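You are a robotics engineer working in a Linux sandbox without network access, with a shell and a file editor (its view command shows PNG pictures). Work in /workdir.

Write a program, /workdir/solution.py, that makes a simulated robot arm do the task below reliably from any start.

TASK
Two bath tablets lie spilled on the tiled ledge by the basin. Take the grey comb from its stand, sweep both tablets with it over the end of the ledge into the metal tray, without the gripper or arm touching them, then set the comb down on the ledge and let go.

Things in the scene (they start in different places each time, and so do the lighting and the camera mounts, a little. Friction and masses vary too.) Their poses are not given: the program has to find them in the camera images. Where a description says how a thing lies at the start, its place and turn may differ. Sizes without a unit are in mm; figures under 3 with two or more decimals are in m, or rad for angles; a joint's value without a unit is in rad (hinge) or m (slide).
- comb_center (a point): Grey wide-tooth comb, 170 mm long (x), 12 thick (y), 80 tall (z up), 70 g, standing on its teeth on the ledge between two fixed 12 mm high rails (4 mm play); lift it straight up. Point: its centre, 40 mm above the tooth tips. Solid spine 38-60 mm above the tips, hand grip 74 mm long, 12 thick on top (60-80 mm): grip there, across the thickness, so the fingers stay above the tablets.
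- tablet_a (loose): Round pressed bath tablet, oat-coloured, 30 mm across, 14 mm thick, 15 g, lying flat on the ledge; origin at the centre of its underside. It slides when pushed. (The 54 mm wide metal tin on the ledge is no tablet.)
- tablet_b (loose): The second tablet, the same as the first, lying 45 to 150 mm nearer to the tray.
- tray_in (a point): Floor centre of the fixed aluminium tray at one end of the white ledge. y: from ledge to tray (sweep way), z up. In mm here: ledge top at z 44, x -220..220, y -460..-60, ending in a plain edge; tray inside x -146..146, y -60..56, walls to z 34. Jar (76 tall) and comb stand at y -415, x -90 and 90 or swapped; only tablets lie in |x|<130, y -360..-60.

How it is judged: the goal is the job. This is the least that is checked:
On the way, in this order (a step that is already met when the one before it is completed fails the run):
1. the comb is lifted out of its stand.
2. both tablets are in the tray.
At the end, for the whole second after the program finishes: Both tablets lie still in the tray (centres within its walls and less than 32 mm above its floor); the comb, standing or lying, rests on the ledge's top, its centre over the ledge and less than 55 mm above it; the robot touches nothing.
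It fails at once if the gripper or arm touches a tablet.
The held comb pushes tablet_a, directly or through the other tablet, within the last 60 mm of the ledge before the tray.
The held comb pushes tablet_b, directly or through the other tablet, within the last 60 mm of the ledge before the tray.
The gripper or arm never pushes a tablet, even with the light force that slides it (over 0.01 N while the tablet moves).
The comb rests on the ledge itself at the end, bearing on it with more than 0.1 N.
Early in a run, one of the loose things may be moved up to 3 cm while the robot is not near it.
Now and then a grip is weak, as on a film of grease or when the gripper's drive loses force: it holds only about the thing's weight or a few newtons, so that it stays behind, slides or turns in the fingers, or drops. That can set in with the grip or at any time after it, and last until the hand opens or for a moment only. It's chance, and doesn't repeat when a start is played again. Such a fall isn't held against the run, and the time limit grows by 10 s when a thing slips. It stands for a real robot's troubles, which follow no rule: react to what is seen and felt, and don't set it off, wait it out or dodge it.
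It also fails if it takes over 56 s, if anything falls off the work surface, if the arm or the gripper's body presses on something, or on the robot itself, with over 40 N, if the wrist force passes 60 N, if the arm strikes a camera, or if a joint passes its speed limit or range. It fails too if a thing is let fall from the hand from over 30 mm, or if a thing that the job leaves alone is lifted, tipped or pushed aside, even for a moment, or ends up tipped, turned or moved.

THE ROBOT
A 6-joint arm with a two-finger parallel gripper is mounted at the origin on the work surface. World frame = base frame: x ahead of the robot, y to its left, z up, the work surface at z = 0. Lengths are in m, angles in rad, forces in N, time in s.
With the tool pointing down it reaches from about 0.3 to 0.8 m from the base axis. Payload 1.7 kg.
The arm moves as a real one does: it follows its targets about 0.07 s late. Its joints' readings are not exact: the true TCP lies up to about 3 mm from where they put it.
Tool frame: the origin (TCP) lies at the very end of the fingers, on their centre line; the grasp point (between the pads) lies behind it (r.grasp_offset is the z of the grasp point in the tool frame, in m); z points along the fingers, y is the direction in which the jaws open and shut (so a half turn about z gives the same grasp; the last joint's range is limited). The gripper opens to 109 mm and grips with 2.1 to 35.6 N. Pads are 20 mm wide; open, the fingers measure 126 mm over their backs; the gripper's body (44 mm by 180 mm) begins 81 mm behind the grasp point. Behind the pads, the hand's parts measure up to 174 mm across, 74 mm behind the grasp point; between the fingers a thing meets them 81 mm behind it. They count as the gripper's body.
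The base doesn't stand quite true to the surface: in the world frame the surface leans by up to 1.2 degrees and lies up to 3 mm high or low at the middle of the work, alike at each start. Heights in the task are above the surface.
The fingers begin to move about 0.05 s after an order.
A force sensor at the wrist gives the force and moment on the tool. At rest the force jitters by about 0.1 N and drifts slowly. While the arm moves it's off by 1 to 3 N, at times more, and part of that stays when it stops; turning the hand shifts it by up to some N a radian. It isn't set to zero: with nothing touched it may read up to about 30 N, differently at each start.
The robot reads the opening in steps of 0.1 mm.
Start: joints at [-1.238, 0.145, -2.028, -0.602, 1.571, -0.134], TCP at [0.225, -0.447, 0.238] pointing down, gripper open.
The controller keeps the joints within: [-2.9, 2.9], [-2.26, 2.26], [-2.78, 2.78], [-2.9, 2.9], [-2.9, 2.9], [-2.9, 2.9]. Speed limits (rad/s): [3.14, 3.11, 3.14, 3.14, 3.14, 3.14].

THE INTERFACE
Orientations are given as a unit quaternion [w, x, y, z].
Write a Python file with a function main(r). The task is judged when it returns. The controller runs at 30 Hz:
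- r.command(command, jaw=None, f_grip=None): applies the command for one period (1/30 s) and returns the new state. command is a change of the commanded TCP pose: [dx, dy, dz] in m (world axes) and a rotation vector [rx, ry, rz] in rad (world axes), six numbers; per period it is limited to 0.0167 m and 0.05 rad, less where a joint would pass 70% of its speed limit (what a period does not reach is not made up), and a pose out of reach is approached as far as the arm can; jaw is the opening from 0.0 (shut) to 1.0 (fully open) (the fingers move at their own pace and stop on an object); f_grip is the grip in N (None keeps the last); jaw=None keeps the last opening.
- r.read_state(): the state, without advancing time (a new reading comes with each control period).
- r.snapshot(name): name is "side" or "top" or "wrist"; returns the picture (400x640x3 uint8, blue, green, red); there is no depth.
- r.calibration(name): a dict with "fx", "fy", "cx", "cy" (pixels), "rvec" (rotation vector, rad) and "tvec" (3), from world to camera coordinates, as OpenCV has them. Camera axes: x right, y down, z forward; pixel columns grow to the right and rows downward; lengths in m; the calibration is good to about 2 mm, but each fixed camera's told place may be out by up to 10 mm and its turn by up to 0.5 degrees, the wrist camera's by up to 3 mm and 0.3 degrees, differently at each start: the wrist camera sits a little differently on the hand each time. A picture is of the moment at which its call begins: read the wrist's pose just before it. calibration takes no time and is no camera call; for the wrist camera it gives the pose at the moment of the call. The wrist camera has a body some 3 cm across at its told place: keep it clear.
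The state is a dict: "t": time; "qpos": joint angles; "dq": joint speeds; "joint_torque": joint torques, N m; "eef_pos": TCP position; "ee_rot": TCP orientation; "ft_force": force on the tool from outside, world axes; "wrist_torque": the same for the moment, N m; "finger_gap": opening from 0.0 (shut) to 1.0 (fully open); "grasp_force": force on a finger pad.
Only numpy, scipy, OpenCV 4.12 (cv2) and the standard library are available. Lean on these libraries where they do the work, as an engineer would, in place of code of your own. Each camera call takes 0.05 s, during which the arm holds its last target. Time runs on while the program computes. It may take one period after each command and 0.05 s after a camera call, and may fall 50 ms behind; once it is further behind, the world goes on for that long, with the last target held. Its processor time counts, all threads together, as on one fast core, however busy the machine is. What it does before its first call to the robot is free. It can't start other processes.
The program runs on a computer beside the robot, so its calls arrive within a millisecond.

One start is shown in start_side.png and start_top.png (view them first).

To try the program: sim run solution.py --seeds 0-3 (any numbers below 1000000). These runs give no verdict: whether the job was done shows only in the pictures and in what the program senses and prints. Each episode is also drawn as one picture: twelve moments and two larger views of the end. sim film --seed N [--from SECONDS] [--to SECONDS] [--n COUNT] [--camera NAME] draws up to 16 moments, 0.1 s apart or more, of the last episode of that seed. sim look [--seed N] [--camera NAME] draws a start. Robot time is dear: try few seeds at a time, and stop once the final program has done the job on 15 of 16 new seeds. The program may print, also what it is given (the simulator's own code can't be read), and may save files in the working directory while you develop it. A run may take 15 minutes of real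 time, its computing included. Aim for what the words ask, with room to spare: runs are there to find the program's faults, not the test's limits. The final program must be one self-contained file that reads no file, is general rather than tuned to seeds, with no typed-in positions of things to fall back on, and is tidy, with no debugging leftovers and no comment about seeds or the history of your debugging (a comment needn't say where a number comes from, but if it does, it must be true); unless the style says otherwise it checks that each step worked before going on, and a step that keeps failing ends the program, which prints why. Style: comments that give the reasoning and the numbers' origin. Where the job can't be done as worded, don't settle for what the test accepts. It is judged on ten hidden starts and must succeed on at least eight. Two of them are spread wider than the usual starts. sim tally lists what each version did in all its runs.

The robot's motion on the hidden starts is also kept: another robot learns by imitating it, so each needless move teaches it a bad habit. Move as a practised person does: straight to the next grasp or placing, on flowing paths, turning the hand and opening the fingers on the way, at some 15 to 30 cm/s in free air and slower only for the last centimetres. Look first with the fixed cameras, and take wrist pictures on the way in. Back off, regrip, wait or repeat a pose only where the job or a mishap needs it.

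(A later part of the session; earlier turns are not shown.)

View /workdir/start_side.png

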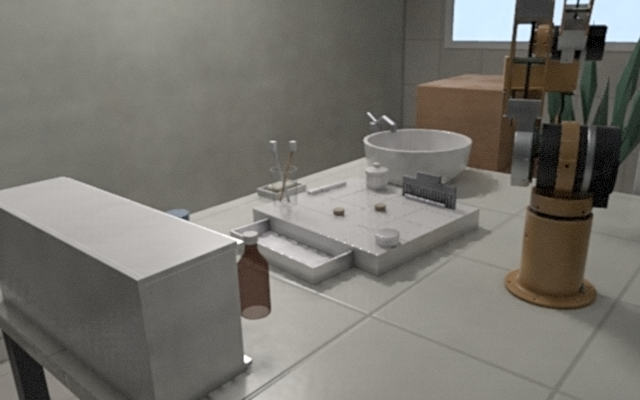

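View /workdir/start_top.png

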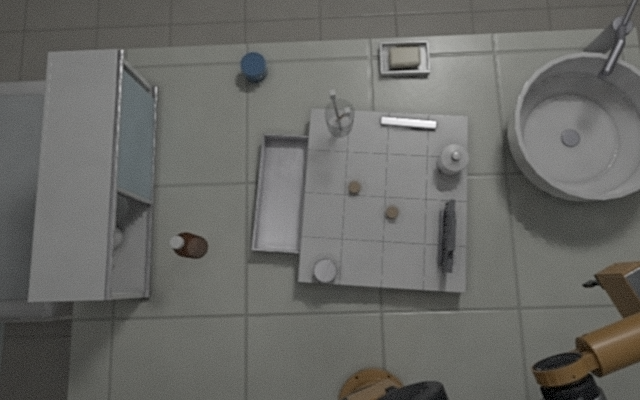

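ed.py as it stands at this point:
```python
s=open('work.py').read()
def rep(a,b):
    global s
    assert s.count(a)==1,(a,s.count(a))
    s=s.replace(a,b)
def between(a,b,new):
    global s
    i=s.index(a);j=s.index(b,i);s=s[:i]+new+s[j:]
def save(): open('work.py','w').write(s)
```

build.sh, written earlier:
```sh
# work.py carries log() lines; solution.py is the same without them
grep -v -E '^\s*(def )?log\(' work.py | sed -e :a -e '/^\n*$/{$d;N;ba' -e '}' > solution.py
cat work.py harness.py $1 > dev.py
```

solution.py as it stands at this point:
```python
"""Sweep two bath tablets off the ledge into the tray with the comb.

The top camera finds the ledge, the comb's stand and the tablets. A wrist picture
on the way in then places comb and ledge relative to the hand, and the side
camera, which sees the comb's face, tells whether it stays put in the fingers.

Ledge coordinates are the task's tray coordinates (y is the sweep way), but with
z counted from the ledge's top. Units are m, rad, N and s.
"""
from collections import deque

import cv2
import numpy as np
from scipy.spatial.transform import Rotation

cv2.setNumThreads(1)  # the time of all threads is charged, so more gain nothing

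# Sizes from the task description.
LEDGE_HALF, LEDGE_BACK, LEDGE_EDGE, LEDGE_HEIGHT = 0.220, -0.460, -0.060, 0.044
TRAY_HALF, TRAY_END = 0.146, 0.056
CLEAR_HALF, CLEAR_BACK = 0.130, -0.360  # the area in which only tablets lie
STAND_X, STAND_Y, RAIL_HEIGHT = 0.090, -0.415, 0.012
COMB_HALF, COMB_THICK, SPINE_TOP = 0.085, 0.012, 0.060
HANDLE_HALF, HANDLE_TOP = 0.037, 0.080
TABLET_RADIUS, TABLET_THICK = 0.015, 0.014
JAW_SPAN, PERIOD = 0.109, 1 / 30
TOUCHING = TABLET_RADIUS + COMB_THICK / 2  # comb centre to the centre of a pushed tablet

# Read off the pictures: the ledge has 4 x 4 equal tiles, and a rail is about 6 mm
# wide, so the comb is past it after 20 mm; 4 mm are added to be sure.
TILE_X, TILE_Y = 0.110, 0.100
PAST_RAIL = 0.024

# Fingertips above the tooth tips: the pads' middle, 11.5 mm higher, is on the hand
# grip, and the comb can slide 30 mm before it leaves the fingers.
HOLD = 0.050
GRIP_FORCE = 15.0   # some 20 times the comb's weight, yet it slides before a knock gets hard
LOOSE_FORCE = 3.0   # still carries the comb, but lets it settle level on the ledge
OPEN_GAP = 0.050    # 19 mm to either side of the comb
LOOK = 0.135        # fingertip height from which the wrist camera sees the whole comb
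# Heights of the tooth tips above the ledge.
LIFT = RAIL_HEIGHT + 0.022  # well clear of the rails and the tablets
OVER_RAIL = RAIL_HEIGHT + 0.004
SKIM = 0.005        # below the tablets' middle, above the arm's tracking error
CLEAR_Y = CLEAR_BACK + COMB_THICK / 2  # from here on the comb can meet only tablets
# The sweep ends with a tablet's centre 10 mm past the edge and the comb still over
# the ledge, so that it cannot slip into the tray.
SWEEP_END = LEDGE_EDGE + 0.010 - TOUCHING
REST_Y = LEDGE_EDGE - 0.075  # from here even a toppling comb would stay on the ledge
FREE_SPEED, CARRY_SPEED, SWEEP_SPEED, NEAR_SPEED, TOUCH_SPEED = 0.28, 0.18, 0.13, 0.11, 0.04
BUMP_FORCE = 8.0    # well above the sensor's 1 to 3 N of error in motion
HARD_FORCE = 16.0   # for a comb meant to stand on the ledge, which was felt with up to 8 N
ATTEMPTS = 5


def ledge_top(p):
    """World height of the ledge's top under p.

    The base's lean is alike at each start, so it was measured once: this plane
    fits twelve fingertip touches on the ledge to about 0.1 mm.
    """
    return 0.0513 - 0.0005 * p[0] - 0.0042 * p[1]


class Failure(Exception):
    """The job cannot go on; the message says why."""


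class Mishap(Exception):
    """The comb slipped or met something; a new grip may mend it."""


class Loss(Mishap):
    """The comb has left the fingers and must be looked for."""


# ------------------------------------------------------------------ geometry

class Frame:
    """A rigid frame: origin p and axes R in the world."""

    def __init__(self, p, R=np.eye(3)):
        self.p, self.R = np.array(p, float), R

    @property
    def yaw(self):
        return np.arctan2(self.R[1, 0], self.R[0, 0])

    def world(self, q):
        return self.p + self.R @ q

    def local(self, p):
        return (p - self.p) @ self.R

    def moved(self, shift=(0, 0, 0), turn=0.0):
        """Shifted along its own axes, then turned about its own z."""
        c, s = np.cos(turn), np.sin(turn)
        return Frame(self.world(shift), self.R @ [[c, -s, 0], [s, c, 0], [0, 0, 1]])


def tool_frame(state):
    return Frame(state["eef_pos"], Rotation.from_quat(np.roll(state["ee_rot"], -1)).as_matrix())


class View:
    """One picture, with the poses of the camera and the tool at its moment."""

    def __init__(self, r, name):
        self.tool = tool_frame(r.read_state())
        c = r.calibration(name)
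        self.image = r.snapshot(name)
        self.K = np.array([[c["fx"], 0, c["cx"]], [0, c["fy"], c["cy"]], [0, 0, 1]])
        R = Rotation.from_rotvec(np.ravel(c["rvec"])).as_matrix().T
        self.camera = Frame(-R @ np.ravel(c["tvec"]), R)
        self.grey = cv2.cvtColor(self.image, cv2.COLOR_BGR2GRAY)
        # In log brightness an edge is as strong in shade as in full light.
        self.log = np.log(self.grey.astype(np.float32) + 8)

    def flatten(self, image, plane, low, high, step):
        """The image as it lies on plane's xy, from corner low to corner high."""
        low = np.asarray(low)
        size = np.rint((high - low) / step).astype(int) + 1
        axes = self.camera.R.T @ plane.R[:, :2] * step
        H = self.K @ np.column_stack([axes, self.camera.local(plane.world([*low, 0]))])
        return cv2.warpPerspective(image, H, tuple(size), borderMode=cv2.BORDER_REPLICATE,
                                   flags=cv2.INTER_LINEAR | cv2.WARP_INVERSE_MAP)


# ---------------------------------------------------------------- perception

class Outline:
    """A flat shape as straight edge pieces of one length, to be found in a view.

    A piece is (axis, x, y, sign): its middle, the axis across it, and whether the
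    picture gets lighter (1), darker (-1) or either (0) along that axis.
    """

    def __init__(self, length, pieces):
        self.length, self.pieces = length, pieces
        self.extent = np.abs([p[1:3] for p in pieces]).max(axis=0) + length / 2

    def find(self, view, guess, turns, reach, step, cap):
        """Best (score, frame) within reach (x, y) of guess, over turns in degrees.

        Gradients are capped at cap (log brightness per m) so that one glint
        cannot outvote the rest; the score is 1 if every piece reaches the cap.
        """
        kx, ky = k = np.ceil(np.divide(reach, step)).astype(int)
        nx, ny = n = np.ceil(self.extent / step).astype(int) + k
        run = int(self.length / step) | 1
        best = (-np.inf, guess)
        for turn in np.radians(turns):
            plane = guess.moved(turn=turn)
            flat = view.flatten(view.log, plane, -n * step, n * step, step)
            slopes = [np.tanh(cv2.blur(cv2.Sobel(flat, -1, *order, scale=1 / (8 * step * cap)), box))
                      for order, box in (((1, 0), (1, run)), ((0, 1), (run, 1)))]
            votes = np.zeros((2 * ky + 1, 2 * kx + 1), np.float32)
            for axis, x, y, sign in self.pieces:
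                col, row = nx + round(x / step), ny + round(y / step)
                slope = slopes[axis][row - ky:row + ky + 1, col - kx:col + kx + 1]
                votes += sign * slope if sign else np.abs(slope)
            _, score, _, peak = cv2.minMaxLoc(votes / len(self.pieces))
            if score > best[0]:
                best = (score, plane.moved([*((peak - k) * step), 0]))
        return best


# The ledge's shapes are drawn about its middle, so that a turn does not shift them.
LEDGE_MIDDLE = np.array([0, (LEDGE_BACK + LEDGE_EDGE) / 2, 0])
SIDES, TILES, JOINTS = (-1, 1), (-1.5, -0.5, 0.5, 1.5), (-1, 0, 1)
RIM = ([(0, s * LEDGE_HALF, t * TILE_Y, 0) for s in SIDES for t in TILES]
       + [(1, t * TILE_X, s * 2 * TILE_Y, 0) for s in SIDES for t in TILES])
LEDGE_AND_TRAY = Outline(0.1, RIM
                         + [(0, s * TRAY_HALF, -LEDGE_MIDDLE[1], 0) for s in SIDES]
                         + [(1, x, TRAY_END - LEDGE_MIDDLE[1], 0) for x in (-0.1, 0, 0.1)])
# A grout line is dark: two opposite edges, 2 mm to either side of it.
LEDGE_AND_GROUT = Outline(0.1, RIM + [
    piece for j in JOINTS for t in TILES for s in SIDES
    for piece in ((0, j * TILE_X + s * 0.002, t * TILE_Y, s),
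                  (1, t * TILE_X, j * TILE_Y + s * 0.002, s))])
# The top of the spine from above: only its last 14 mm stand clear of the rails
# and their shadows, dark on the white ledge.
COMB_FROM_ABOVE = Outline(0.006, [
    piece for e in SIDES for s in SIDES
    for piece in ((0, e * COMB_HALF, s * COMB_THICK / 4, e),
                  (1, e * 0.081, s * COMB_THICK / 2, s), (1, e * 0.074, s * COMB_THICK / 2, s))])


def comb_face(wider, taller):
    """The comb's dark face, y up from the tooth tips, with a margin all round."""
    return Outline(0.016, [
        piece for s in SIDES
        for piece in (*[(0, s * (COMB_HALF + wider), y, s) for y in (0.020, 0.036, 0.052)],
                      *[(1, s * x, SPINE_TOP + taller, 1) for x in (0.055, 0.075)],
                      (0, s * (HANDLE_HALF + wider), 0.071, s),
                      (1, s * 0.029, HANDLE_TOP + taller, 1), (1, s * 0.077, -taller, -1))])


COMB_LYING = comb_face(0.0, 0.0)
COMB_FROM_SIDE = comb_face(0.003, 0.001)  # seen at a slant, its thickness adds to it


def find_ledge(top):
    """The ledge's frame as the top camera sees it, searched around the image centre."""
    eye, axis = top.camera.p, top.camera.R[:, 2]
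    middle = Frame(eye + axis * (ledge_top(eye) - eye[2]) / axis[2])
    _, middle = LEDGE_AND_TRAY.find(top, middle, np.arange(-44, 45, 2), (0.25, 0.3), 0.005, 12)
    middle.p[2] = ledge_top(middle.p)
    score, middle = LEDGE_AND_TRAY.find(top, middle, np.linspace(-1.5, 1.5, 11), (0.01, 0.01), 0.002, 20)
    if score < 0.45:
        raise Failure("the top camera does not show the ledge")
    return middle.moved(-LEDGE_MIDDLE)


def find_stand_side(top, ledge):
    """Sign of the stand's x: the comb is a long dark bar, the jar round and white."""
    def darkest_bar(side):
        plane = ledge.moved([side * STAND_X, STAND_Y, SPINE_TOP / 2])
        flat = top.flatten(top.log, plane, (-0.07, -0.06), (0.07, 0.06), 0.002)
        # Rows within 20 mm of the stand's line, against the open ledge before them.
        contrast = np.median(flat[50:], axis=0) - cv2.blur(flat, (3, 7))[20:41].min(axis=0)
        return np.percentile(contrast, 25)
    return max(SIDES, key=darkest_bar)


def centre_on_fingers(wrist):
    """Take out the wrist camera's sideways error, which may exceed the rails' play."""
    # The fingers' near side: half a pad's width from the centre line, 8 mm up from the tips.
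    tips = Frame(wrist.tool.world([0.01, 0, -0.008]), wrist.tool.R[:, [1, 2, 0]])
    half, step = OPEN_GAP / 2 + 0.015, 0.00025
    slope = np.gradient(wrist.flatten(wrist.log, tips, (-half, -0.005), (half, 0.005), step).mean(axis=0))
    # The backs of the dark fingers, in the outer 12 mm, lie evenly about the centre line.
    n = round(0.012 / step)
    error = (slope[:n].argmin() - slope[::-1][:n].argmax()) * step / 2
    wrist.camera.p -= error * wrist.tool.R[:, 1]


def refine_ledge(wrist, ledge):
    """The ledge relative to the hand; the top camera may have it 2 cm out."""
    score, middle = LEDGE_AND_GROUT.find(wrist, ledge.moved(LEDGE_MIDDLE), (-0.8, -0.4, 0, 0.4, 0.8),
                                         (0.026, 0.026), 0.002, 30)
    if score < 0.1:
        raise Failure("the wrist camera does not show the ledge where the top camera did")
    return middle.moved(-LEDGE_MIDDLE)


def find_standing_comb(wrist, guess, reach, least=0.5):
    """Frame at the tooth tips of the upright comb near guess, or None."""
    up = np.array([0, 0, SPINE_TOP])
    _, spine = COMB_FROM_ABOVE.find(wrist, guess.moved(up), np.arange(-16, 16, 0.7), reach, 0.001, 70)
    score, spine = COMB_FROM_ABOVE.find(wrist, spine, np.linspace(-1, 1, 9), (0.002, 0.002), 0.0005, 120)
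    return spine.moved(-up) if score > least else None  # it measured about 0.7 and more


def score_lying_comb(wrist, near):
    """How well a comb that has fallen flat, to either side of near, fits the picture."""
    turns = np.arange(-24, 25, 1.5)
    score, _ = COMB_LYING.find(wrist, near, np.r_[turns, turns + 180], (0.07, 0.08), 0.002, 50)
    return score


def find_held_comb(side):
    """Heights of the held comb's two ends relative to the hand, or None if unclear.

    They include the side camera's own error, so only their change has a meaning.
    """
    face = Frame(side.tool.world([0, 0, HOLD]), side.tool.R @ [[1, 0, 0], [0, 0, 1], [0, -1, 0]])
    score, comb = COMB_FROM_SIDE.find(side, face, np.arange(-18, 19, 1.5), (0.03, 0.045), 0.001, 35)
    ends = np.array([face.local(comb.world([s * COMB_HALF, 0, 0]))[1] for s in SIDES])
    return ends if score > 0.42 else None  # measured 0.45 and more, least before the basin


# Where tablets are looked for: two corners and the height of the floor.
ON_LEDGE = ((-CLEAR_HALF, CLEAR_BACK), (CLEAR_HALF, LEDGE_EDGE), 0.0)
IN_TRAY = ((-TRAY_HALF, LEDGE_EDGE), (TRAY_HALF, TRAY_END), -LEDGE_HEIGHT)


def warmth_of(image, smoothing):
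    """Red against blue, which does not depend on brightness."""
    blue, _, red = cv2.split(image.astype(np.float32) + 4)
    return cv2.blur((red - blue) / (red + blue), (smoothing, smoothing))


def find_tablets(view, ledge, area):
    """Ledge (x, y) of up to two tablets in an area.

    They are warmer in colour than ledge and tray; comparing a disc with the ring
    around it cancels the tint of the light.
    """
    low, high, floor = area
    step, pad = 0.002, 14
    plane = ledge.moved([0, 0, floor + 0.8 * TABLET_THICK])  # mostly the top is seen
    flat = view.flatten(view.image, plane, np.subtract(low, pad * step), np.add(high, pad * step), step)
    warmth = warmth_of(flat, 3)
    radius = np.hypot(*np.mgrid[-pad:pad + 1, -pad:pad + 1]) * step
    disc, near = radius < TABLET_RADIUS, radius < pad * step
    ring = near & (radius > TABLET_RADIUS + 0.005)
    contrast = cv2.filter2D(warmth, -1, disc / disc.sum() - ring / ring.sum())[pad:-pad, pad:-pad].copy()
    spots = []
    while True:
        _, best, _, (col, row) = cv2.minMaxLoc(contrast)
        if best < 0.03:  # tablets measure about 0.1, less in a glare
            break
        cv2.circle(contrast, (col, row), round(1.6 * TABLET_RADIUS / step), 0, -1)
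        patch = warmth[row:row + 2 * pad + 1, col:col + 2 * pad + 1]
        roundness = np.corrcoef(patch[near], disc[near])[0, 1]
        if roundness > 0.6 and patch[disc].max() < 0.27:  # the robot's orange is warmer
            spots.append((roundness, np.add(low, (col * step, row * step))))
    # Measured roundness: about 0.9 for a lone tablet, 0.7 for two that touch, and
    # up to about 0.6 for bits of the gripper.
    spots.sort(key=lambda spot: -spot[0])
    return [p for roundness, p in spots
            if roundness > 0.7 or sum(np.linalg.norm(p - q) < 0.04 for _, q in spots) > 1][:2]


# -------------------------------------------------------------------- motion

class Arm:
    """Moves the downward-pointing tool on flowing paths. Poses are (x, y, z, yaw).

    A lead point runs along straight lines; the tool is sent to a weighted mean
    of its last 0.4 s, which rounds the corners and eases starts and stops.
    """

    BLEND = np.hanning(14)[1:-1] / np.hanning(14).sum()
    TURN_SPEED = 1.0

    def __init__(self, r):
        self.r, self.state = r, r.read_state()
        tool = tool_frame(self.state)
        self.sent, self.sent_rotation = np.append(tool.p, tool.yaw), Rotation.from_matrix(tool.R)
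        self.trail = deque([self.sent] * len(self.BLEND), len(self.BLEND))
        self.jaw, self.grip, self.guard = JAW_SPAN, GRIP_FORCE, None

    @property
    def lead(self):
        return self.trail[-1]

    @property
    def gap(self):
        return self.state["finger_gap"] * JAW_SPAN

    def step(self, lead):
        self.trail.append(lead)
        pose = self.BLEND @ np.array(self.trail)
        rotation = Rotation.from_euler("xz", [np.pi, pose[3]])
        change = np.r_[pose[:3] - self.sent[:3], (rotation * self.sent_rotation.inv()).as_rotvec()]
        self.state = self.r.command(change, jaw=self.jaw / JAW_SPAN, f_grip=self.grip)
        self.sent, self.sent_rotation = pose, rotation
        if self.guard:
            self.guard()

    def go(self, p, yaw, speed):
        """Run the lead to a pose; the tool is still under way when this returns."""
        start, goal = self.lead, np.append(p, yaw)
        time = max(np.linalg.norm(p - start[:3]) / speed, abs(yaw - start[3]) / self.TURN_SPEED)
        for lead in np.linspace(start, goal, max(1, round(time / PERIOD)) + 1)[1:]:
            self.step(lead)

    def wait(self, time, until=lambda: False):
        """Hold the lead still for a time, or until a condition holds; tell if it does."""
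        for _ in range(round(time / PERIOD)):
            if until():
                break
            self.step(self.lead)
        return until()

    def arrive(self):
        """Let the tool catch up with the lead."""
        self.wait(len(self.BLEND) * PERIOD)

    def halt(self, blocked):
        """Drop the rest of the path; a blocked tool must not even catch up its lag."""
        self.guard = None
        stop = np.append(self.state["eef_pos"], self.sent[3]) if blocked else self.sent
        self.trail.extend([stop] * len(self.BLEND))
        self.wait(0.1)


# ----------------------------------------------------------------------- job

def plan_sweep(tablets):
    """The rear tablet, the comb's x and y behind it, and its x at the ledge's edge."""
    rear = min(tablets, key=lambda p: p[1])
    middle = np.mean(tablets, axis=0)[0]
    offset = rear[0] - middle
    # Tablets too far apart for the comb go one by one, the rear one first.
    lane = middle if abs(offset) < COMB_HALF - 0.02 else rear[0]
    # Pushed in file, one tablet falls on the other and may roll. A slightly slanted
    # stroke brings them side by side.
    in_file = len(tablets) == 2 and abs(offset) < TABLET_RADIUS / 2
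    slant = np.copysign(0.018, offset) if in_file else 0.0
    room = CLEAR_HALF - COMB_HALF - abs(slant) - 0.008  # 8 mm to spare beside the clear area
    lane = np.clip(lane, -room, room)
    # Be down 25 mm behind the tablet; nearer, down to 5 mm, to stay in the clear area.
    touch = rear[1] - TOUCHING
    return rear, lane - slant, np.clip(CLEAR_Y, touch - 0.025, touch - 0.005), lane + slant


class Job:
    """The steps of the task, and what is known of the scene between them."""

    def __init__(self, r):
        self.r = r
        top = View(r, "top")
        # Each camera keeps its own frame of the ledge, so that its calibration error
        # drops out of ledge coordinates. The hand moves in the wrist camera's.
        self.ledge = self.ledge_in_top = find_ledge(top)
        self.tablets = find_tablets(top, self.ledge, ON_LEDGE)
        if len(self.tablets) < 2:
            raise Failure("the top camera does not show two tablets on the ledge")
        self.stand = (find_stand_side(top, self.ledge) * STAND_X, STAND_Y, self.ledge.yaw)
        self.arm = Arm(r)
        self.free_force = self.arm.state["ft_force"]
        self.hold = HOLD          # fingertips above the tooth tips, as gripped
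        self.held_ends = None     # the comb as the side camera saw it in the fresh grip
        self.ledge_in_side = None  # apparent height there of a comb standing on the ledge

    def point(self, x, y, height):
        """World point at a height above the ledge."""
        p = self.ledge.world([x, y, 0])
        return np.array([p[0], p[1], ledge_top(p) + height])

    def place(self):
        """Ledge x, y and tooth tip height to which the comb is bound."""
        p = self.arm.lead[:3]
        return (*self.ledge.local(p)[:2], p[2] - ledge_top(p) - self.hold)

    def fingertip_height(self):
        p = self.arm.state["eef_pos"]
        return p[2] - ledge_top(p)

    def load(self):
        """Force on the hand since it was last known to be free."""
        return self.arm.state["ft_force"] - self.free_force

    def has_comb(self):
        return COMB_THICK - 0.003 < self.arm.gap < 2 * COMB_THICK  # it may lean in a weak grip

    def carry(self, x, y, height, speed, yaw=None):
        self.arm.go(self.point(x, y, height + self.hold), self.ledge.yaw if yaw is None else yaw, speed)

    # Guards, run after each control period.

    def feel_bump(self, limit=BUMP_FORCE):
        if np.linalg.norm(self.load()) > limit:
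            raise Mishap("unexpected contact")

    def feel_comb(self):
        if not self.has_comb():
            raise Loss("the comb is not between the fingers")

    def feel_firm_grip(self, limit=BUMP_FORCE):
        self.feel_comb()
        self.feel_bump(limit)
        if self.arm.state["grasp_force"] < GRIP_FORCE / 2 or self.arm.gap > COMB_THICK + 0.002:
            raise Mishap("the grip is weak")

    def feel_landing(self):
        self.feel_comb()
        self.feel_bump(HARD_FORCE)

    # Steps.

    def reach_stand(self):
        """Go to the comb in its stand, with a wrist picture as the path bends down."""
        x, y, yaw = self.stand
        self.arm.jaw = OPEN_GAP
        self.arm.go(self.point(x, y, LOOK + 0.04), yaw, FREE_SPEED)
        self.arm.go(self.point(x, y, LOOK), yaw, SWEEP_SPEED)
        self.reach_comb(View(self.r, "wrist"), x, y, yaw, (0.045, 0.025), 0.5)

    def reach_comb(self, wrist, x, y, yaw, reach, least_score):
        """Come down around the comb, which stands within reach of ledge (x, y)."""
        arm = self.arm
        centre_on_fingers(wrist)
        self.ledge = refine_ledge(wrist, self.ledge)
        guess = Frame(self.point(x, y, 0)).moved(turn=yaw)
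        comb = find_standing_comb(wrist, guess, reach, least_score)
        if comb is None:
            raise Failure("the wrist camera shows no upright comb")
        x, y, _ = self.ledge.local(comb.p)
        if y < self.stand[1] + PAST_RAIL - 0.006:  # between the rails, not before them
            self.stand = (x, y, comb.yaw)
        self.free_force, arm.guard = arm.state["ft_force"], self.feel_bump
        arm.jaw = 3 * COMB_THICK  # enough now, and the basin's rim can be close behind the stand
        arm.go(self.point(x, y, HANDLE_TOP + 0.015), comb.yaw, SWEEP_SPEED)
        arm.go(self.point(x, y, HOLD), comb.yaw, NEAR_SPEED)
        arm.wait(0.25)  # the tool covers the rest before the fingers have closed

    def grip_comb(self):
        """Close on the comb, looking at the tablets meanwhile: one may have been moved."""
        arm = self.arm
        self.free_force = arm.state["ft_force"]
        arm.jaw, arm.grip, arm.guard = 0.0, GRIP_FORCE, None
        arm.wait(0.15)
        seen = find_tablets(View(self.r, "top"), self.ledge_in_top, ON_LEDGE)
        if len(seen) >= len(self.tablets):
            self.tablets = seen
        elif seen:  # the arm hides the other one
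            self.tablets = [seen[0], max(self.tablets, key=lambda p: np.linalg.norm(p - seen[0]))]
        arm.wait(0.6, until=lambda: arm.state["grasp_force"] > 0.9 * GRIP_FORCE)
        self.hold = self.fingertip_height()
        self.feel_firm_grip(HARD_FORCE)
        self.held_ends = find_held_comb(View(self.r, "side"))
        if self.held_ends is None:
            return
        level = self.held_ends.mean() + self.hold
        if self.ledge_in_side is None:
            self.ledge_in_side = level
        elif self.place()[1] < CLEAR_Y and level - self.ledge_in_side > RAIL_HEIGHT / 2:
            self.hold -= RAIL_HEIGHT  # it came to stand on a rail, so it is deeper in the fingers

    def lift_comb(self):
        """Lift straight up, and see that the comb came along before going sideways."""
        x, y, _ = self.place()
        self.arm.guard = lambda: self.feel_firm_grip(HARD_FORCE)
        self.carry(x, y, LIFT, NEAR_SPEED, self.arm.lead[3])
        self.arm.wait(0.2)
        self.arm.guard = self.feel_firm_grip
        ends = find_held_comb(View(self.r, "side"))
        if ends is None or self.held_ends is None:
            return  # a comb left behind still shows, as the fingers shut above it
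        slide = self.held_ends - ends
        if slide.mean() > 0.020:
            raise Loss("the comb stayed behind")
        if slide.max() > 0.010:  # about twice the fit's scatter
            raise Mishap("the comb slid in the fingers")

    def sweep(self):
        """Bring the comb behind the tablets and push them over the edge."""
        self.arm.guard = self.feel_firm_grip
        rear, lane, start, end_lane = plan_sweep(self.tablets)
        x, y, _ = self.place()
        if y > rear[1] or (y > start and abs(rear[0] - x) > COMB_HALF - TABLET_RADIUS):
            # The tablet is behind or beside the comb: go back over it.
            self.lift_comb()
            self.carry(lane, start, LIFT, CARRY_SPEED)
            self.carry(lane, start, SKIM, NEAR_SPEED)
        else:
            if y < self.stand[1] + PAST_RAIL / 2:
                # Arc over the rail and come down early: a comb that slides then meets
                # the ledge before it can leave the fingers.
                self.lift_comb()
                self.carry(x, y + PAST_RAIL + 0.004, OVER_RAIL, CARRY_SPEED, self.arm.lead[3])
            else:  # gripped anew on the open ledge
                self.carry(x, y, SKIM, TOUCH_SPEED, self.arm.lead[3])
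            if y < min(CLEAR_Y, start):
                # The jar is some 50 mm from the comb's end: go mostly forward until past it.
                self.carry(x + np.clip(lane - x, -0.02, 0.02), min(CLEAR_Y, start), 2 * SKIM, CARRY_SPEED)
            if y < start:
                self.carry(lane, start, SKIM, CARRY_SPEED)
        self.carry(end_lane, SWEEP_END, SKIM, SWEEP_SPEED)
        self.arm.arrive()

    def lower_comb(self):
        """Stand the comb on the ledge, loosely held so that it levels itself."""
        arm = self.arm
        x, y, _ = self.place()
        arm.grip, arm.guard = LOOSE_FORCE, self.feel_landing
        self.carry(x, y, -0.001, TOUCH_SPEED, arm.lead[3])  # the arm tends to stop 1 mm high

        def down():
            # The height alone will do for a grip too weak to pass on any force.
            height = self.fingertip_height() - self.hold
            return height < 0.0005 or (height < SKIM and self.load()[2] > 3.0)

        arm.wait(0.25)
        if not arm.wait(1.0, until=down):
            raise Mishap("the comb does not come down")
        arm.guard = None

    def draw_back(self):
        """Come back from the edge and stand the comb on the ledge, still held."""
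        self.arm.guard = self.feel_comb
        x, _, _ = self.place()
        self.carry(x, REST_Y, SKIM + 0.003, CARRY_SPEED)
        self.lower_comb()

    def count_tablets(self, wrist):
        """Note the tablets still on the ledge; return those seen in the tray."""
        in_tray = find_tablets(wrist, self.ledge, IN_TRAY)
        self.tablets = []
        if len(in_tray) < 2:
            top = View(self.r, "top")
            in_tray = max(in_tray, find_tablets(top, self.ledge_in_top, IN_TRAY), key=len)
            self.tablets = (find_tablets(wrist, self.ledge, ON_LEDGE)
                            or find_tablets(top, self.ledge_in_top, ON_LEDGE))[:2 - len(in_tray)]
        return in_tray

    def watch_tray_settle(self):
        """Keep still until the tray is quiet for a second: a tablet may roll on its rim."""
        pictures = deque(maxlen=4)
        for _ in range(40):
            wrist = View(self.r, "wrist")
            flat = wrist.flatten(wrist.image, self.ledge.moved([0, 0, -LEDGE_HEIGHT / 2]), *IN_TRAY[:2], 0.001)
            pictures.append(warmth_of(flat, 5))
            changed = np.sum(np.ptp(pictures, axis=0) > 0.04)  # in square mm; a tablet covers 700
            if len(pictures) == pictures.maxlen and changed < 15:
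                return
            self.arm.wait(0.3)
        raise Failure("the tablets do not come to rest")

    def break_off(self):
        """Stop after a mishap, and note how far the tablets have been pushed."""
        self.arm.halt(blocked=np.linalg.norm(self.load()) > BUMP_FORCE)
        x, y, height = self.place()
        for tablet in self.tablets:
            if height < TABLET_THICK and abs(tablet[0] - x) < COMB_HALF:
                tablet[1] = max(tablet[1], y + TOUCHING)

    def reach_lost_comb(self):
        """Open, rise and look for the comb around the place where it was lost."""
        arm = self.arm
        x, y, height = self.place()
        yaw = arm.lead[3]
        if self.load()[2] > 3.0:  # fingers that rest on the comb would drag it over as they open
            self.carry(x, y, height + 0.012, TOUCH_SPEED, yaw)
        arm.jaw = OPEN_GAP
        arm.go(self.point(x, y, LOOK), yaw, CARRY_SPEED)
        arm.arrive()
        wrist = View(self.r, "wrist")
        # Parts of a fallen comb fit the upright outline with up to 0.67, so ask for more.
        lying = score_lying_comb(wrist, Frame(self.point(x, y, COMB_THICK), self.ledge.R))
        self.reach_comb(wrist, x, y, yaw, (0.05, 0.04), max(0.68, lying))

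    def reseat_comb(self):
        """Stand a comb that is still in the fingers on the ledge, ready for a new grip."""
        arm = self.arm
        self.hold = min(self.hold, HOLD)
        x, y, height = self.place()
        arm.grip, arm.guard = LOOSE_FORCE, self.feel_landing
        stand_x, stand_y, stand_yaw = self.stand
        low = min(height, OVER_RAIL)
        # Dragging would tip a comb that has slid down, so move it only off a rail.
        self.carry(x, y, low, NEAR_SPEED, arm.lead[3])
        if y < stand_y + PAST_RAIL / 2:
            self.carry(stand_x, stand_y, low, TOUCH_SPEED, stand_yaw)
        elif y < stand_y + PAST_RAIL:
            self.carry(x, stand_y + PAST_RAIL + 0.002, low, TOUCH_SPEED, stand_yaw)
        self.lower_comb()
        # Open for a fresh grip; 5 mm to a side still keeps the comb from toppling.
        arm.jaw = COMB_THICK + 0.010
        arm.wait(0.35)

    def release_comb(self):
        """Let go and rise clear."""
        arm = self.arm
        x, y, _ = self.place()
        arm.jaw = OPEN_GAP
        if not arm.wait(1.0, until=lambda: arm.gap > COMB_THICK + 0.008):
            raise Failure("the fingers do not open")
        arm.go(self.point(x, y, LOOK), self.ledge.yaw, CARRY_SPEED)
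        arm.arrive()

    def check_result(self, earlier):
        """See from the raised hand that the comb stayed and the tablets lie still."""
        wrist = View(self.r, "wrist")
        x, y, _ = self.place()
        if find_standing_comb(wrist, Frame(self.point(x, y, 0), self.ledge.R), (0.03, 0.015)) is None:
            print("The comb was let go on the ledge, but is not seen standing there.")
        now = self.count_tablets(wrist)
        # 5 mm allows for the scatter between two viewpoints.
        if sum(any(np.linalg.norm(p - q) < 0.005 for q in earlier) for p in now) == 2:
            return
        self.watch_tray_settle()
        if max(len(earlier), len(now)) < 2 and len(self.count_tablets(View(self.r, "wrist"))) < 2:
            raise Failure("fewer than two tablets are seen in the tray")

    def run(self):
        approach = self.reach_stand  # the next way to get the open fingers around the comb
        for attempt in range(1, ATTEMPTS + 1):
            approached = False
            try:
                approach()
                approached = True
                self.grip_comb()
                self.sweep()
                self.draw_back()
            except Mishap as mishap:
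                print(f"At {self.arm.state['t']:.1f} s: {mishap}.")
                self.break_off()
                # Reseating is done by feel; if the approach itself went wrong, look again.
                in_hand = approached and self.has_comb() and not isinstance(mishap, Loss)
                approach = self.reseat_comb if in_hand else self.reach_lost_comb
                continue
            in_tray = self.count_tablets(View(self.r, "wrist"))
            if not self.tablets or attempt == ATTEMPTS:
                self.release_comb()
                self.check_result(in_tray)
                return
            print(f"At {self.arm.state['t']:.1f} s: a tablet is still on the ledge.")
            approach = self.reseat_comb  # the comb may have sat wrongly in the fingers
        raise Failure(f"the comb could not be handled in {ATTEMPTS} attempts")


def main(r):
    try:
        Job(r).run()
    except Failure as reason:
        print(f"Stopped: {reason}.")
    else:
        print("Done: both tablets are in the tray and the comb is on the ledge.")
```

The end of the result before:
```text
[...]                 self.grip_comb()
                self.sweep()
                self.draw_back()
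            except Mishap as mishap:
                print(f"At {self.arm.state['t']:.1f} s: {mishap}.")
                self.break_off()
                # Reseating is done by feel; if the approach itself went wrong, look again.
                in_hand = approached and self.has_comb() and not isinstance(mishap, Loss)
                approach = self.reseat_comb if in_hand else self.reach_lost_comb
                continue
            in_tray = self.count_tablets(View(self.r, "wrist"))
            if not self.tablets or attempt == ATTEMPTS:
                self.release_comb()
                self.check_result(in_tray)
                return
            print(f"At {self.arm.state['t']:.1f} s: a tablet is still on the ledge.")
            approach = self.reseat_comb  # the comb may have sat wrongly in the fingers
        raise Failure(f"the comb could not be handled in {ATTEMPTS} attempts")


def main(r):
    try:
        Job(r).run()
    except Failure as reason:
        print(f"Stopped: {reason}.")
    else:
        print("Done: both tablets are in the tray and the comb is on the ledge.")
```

```bash
cd /workdir; python3 - <<'E'
from ed import *
rep('''        self.grey = cv2.cvtColor(self.image, cv2.COLOR_BGR2GRAY)
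''','')
rep("np.log(self.grey.astype","np.log(cv2.cvtColor(self.image, cv2.COLOR_BGR2GRAY).astype")
rep("changed < 15","changed < 40")
rep("# it measured about 0.7 and more","# about 0.7 and more in the stand")
rep("""        self.hold = HOLD          # fingertips""","""        self.hold = HOLD           # fingertips""")
rep("self.held_ends = None     #","self.held_ends = None      #")
save()
E
sh build.sh; grep -n "log(" solution.py; sim run solution.py --seeds 100-107
```

```text
116:        self.log = np.log(cv2.cvtColor(self.image, cv2.COLOR_BGR2GRAY).astype(np.float32) + 8)
seed 100: ran (10.28 s)
  peaks (forces smoothed over 0.04 s; joint_speed as a share of its limit): {'wrist_N': 1.65, 'joint_speed': 0.21}
  printed:
    Done: both tablets are in the tray and the comb is on the ledge.
seed 101: ran (10.48 s)
  peaks (forces smoothed over 0.04 s; joint_speed as a share of its limit): {'wrist_N': 1.76, 'joint_speed': 0.23}
  printed:
    Done: both tablets are in the tray and the comb is on the ledge.
seed 102: ran (10.47 s, 0.05 s of it while the program computed)
  peaks (forces smoothed over 0.04 s; joint_speed as a share of its limit): {'wrist_N': 1.37, 'joint_speed': 0.25}
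  printed:
    Done: both tablets are in the tray and the comb is on the ledge.
seed 103: ran (10.22 s)
  peaks (forces smoothed over 0.04 s; joint_speed as a share of its limit): {'wrist_N': 1.63, 'joint_speed': 0.2}
  printed:
    Done: both tablets are in the tray and the comb is on the ledge.
seed 104: ran (9.78 s)
  peaks (forces smoothed over 0.04 s; joint_speed as a share of its limit): {'wrist_N': 1.75, 'joint_speed': 0.21}
  printed:
    Done: both tablets are in the tray and the comb is on the ledge.
seed 105: ran (10.62 s)
  peaks (forces smoothed over 0.04 s; joint_speed as a share of its limit): {'wrist_N': 1.68, 'joint_speed': 0.27}
  printed:
    Done: both tablets are in the tray and the comb is on the ledge.
seed 106: ran (11.07 s)
  peaks (forces smoothed over 0.04 s; joint_speed as a share of its limit): {'wrist_N': 1.43, 'joint_speed': 0.21}
  printed:
    Done: both tablets are in the tray and the comb is on the ledge.
seed 107: ran (10.62 s)
  peaks (forces smoothed over 0.04 s; joint_speed as a share of its limit): {'wrist_N': 5.19, 'joint_speed': 0.24}
  printed:
    Done: both tablets are in the tray and the comb is on the ledge.
seed 100 drawn, picture: /workdir/pics/film_49_100.png
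seed 101 drawn, picture: /workdir/pics/film_49_101.png
seed 102 drawn, picture: /workdir/pics/film_49_102.png
seed 103 drawn, picture: /workdir/pics/film_49_103.png
seed 104 drawn, picture: /workdir/pics/film_49_104.png
seed 105 drawn, picture: /workdir/pics/film_49_105.png
seed 106 drawn, picture: /workdir/pics/film_49_106.png
seed 107 drawn, picture: /workdir/pics/film_49_107.png
8 run
```

```bash
cd /workdir; sim run solution.py --seeds 108-115 | grep -v drawn; python3 -c "
import cv2,glob,numpy as np
L=[cv2.resize(cv2.imread(glob.glob(f'pics/film_*_{s}.png')[0])[675:],(660,248),interpolation=cv2.INTER_AREA) for s in range(100,116)];L+=[L[0]*0]*2
cv2.imwrite('m1.png',cv2.convertScaleAbs(np.vstack([np.hstack(L[i:i+3]) for i in range(0,18,3)]),alpha=1.3))"; sim film --seed 104 --from 2.4 --to 9.5 --n 16 --camera side
```

View /workdir/m1.png

```text
seed 108: ran (10.52 s)
  peaks (forces smoothed over 0.04 s; joint_speed as a share of its limit): {'wrist_N': 1.73, 'joint_speed': 0.21}
  printed:
    Done: both tablets are in the tray and the comb is on the ledge.
seed 109: ran (10.02 s)
  peaks (forces smoothed over 0.04 s; joint_speed as a share of its limit): {'wrist_N': 1.75, 'joint_speed': 0.19}
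  printed:
    Done: both tablets are in the tray and the comb is on the ledge.
seed 110: ran (10.08 s)
  peaks (forces smoothed over 0.04 s; joint_speed as a share of its limit): {'wrist_N': 1.57, 'joint_speed': 0.22}
  printed:
    Done: both tablets are in the tray and the comb is on the ledge.
seed 111: ran (11.95 s)
  peaks (forces smoothed over 0.04 s; joint_speed as a share of its limit): {'wrist_N': 5.97, 'joint_speed': 0.23}
  printed:
    At 3.6 s: the grip is weak.
    Done: both tablets are in the tray and the comb is on the ledge.
seed 112: ran (10.32 s)
  peaks (forces smoothed over 0.04 s; joint_speed as a share of its limit): {'wrist_N': 1.82, 'joint_speed': 0.2}
  printed:
    Done: both tablets are in the tray and the comb is on the ledge.
seed 113: ran (10.65 s)
  peaks (forces smoothed over 0.04 s; joint_speed as a share of its limit): {'wrist_N': 1.84, 'joint_speed': 0.21}
  printed:
    Done: both tablets are in the tray and the comb is on the ledge.
seed 114: ran (9.88 s)
  peaks (forces smoothed over 0.04 s; joint_speed as a share of its limit): {'wrist_N': 1.65, 'joint_speed': 0.19}
  printed:
    Done: both tablets are in the tray and the comb is on the ledge.
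seed 115: ran (10.45 s)
  peaks (forces smoothed over 0.04 s; joint_speed as a share of its limit): {'wrist_N': 3.31, 'joint_speed': 0.24}
  printed:
    Done: both tablets are in the tray and the comb is on the ledge.
8 run
picture: /workdir/pics/part_1_104.png
```

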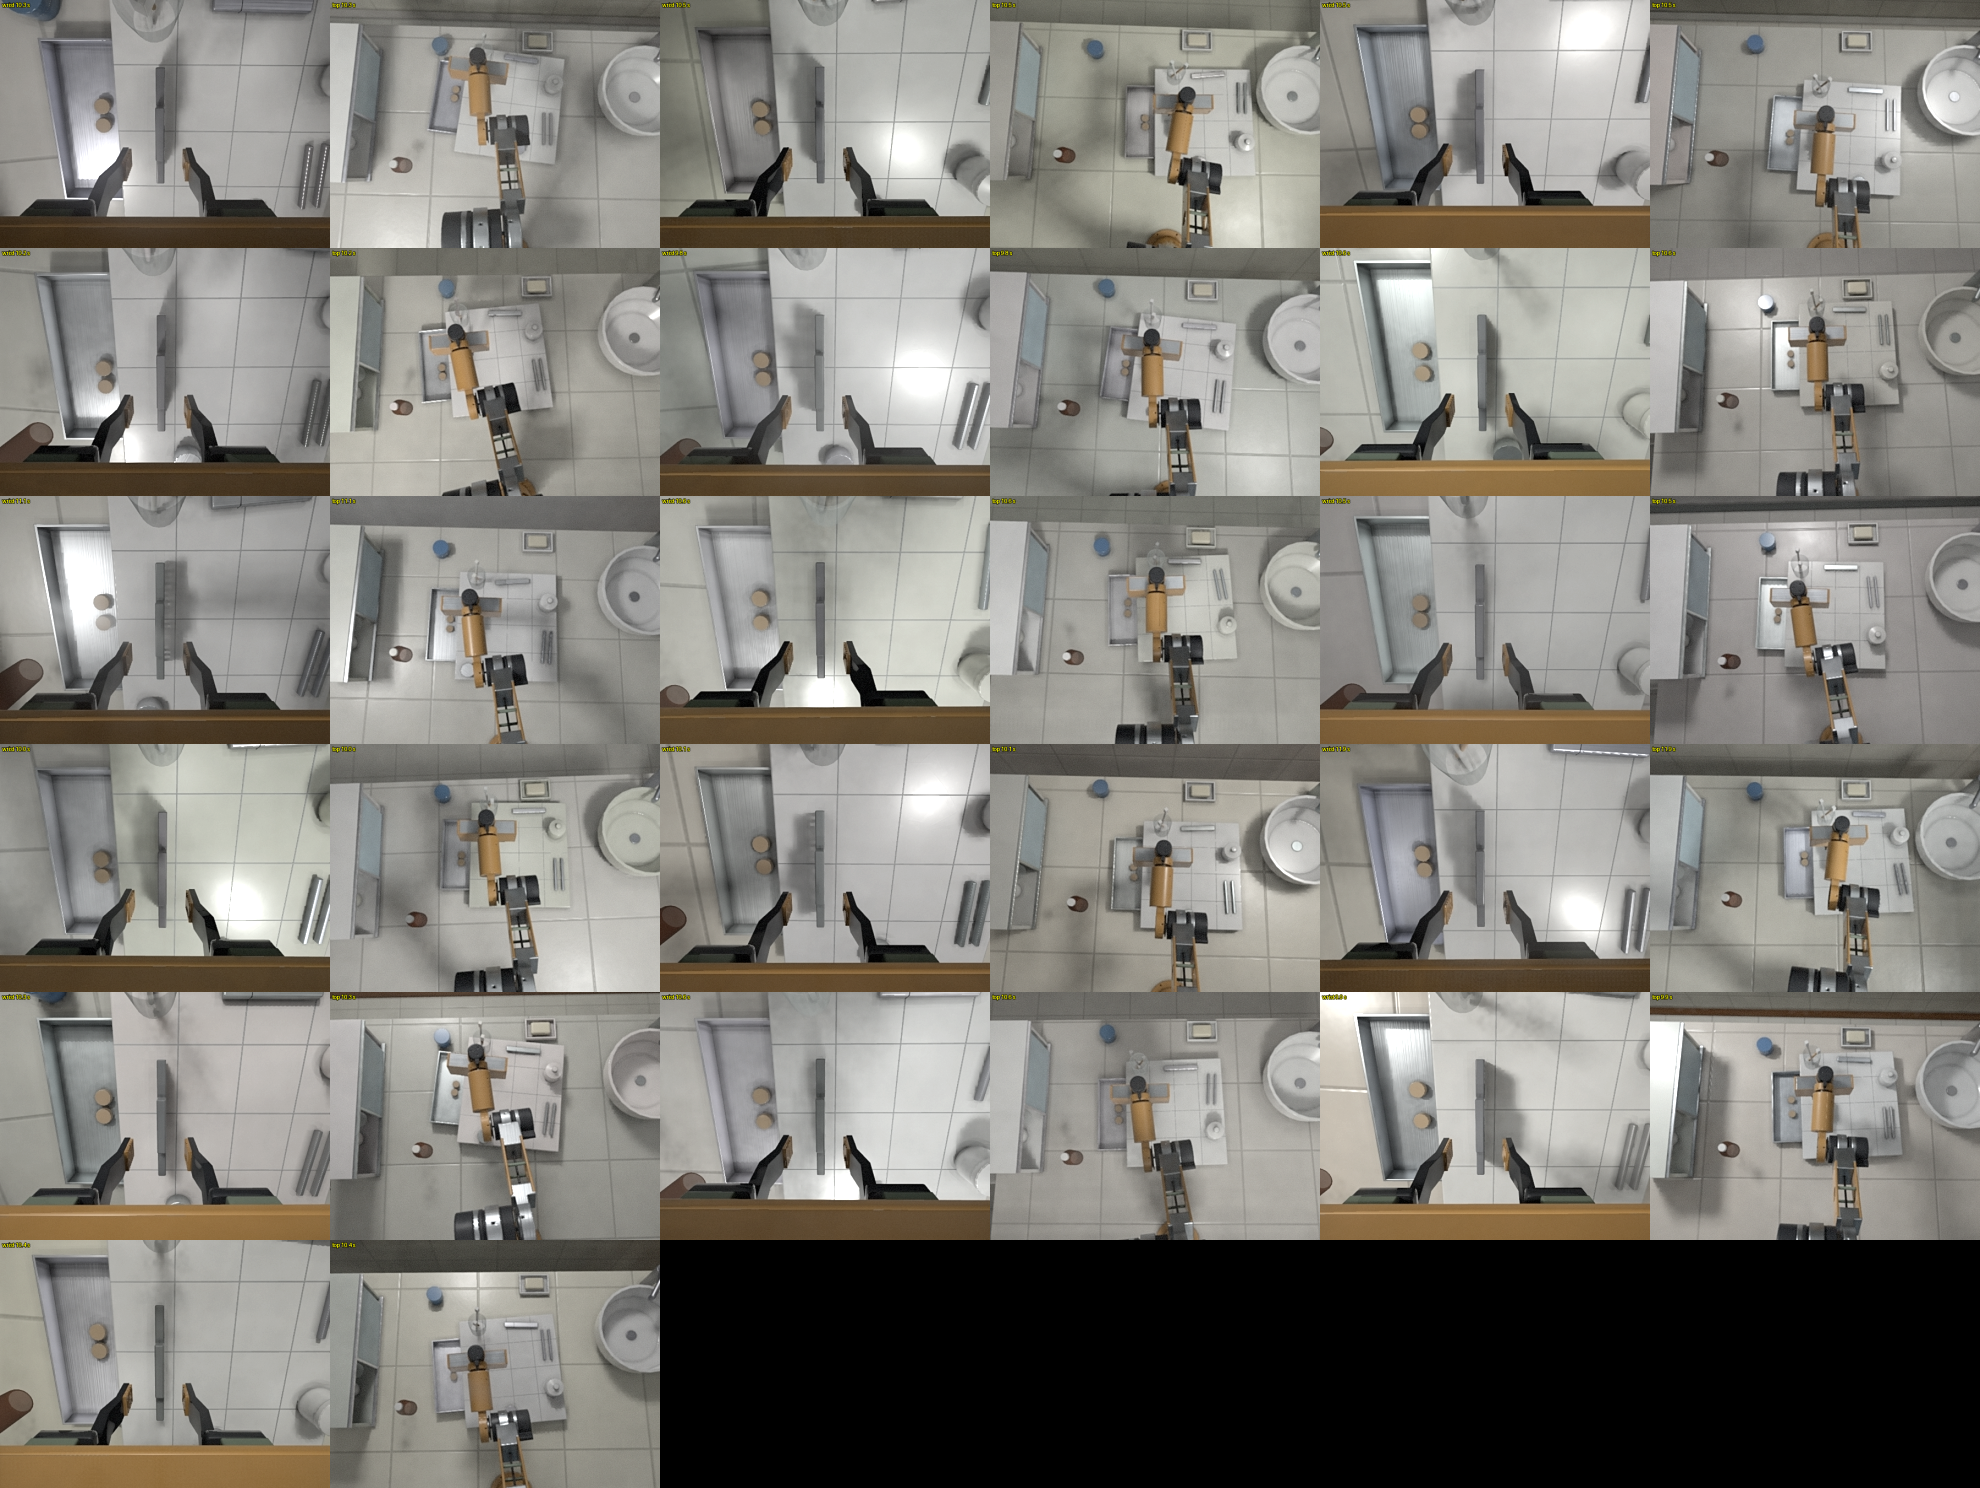

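View /workdir/pics/part_1_104.png

```bash
cd /workdir; sim tally | tail -8; mkdir -p dev; for f in *.py *.sh m1.png m2.png data; do [ $f != solution.py ] && mv $f dev/; done; rm -rf __pycache__; ls; grep -n -i -E "seed|pickle|open\(" solution.py
```

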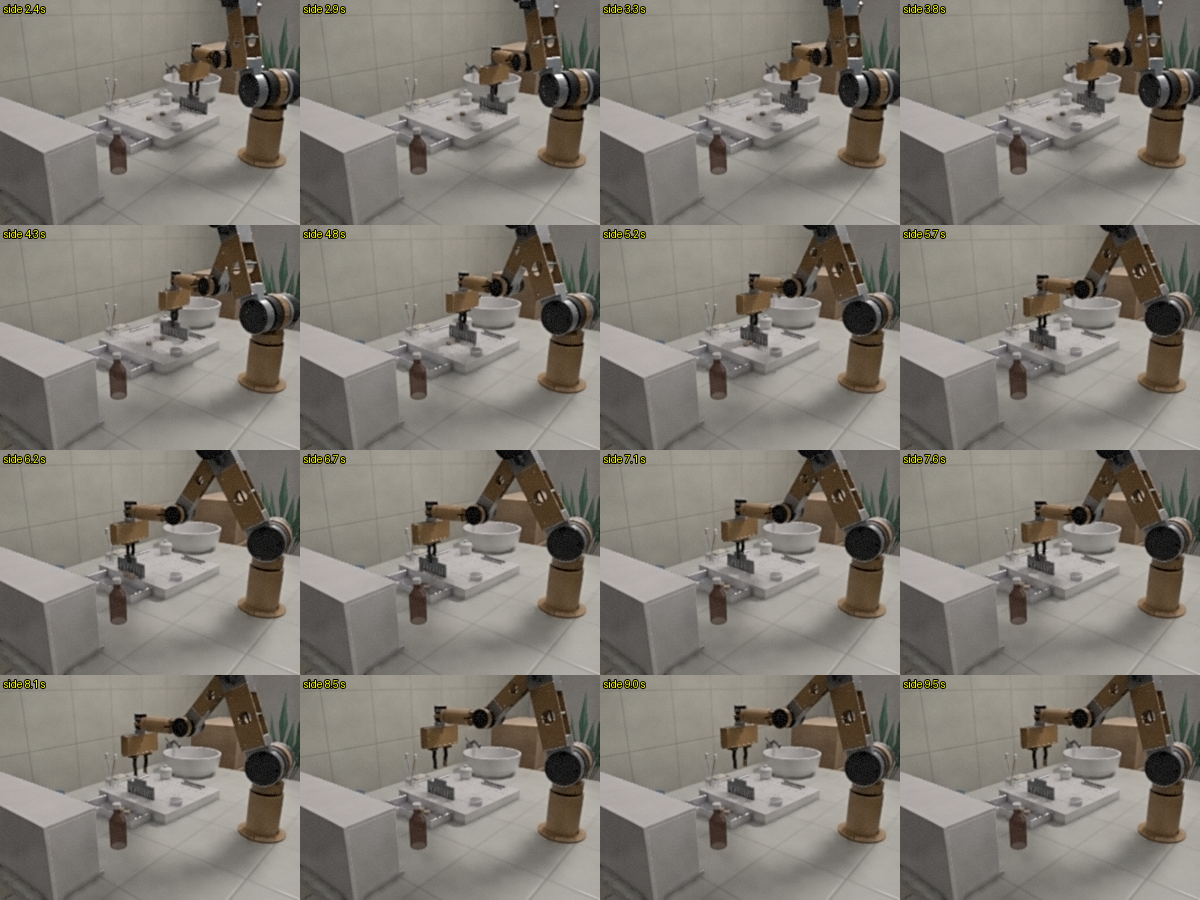

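```text
version 18, dev.py: 1 runs, on seeds 20; peak wrist force 2 N, highest fall 64 mm, largest shift of a thing to be left alone 0 mm
version 19, reach.py: 1 runs, on seeds 1; peak wrist force 2 N, highest fall 0 mm, largest shift of a thing to be left alone 0 mm
version 20, dev.py: 1 runs, on seeds 18; peak wrist force 1 N, highest fall 14 mm, largest shift of a thing to be left alone 0 mm
version 21, dev.py: 1 runs, on seeds 19; peak wrist force 14 N, highest fall 9 mm, largest shift of a thing to be left alone 0 mm
version 22, dev.py: 1 runs, on seeds 20; peak wrist force 4 N, highest fall 15 mm, largest shift of a thing to be left alone 0 mm
version 23, dev.py: 1 runs, on seeds 21; peak wrist force 5 N, highest fall 8 mm, largest shift of a thing to be left alone 0 mm
version 24, dev.py: 1 runs, on seeds 22; peak wrist force 1 N, highest fall 13 mm, largest shift of a thing to be left alone 0 mm
version 25, solution.py as it stands: 16 runs, on seeds 100-115; peak wrist force 6 N, highest fall 16 mm, largest shift of a thing to be left alone 0 mm
dev
pics
solution.py
start_side.png
start_top.png
```

```bash
cd /workdir; sim tally
```

```text
versions 1-13: 30 runs
version 14, dev.py: 1 runs, on seeds 15; peak wrist force 1 N, highest fall 10 mm, largest shift of a thing to be left alone 0 mm
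version 15, dev.py: 1 runs, on seeds 16; peak wrist force 7 N, highest fall 12 mm, largest shift of a thing to be left alone 0 mm
version 16, dev.py: 1 runs, on seeds 18; peak wrist force 6 N, highest fall 12 mm, largest shift of a thing to be left alone 0 mm
version 17, dev.py: 1 runs, on seeds 19; peak wrist force 12 N, highest fall 7 mm, largest shift of a thing to be left alone 0 mm
version 18, dev.py: 1 runs, on seeds 20; peak wrist force 2 N, highest fall 64 mm, largest shift of a thing to be left alone 0 mm
version 19, reach.py: 1 runs, on seeds 1; peak wrist force 2 N, highest fall 0 mm, largest shift of a thing to be left alone 0 mm
version 20, dev.py: 1 runs, on seeds 18; peak wrist force 1 N, highest fall 14 mm, largest shift of a thing to be left alone 0 mm
version 21, dev.py: 1 runs, on seeds 19; peak wrist force 14 N, highest fall 9 mm, largest shift of a thing to be left alone 0 mm
version 22, dev.py: 1 runs, on seeds 20; peak wrist force 4 N, highest fall 15 mm, largest shift of a thing to be left alone 0 mm
version 23, dev.py: 1 runs, on seeds 21; peak wrist force 5 N, highest fall 8 mm, largest shift of a thing to be left alone 0 mm
version 24, dev.py: 1 runs, on seeds 22; peak wrist force 1 N, highest fall 13 mm, largest shift of a thing to be left alone 0 mm
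version 25, solution.py as it stands: 16 runs, on seeds 100-115; peak wrist force 6 N, highest fall 16 mm, largest shift of a thing to be left alone 0 mm
```

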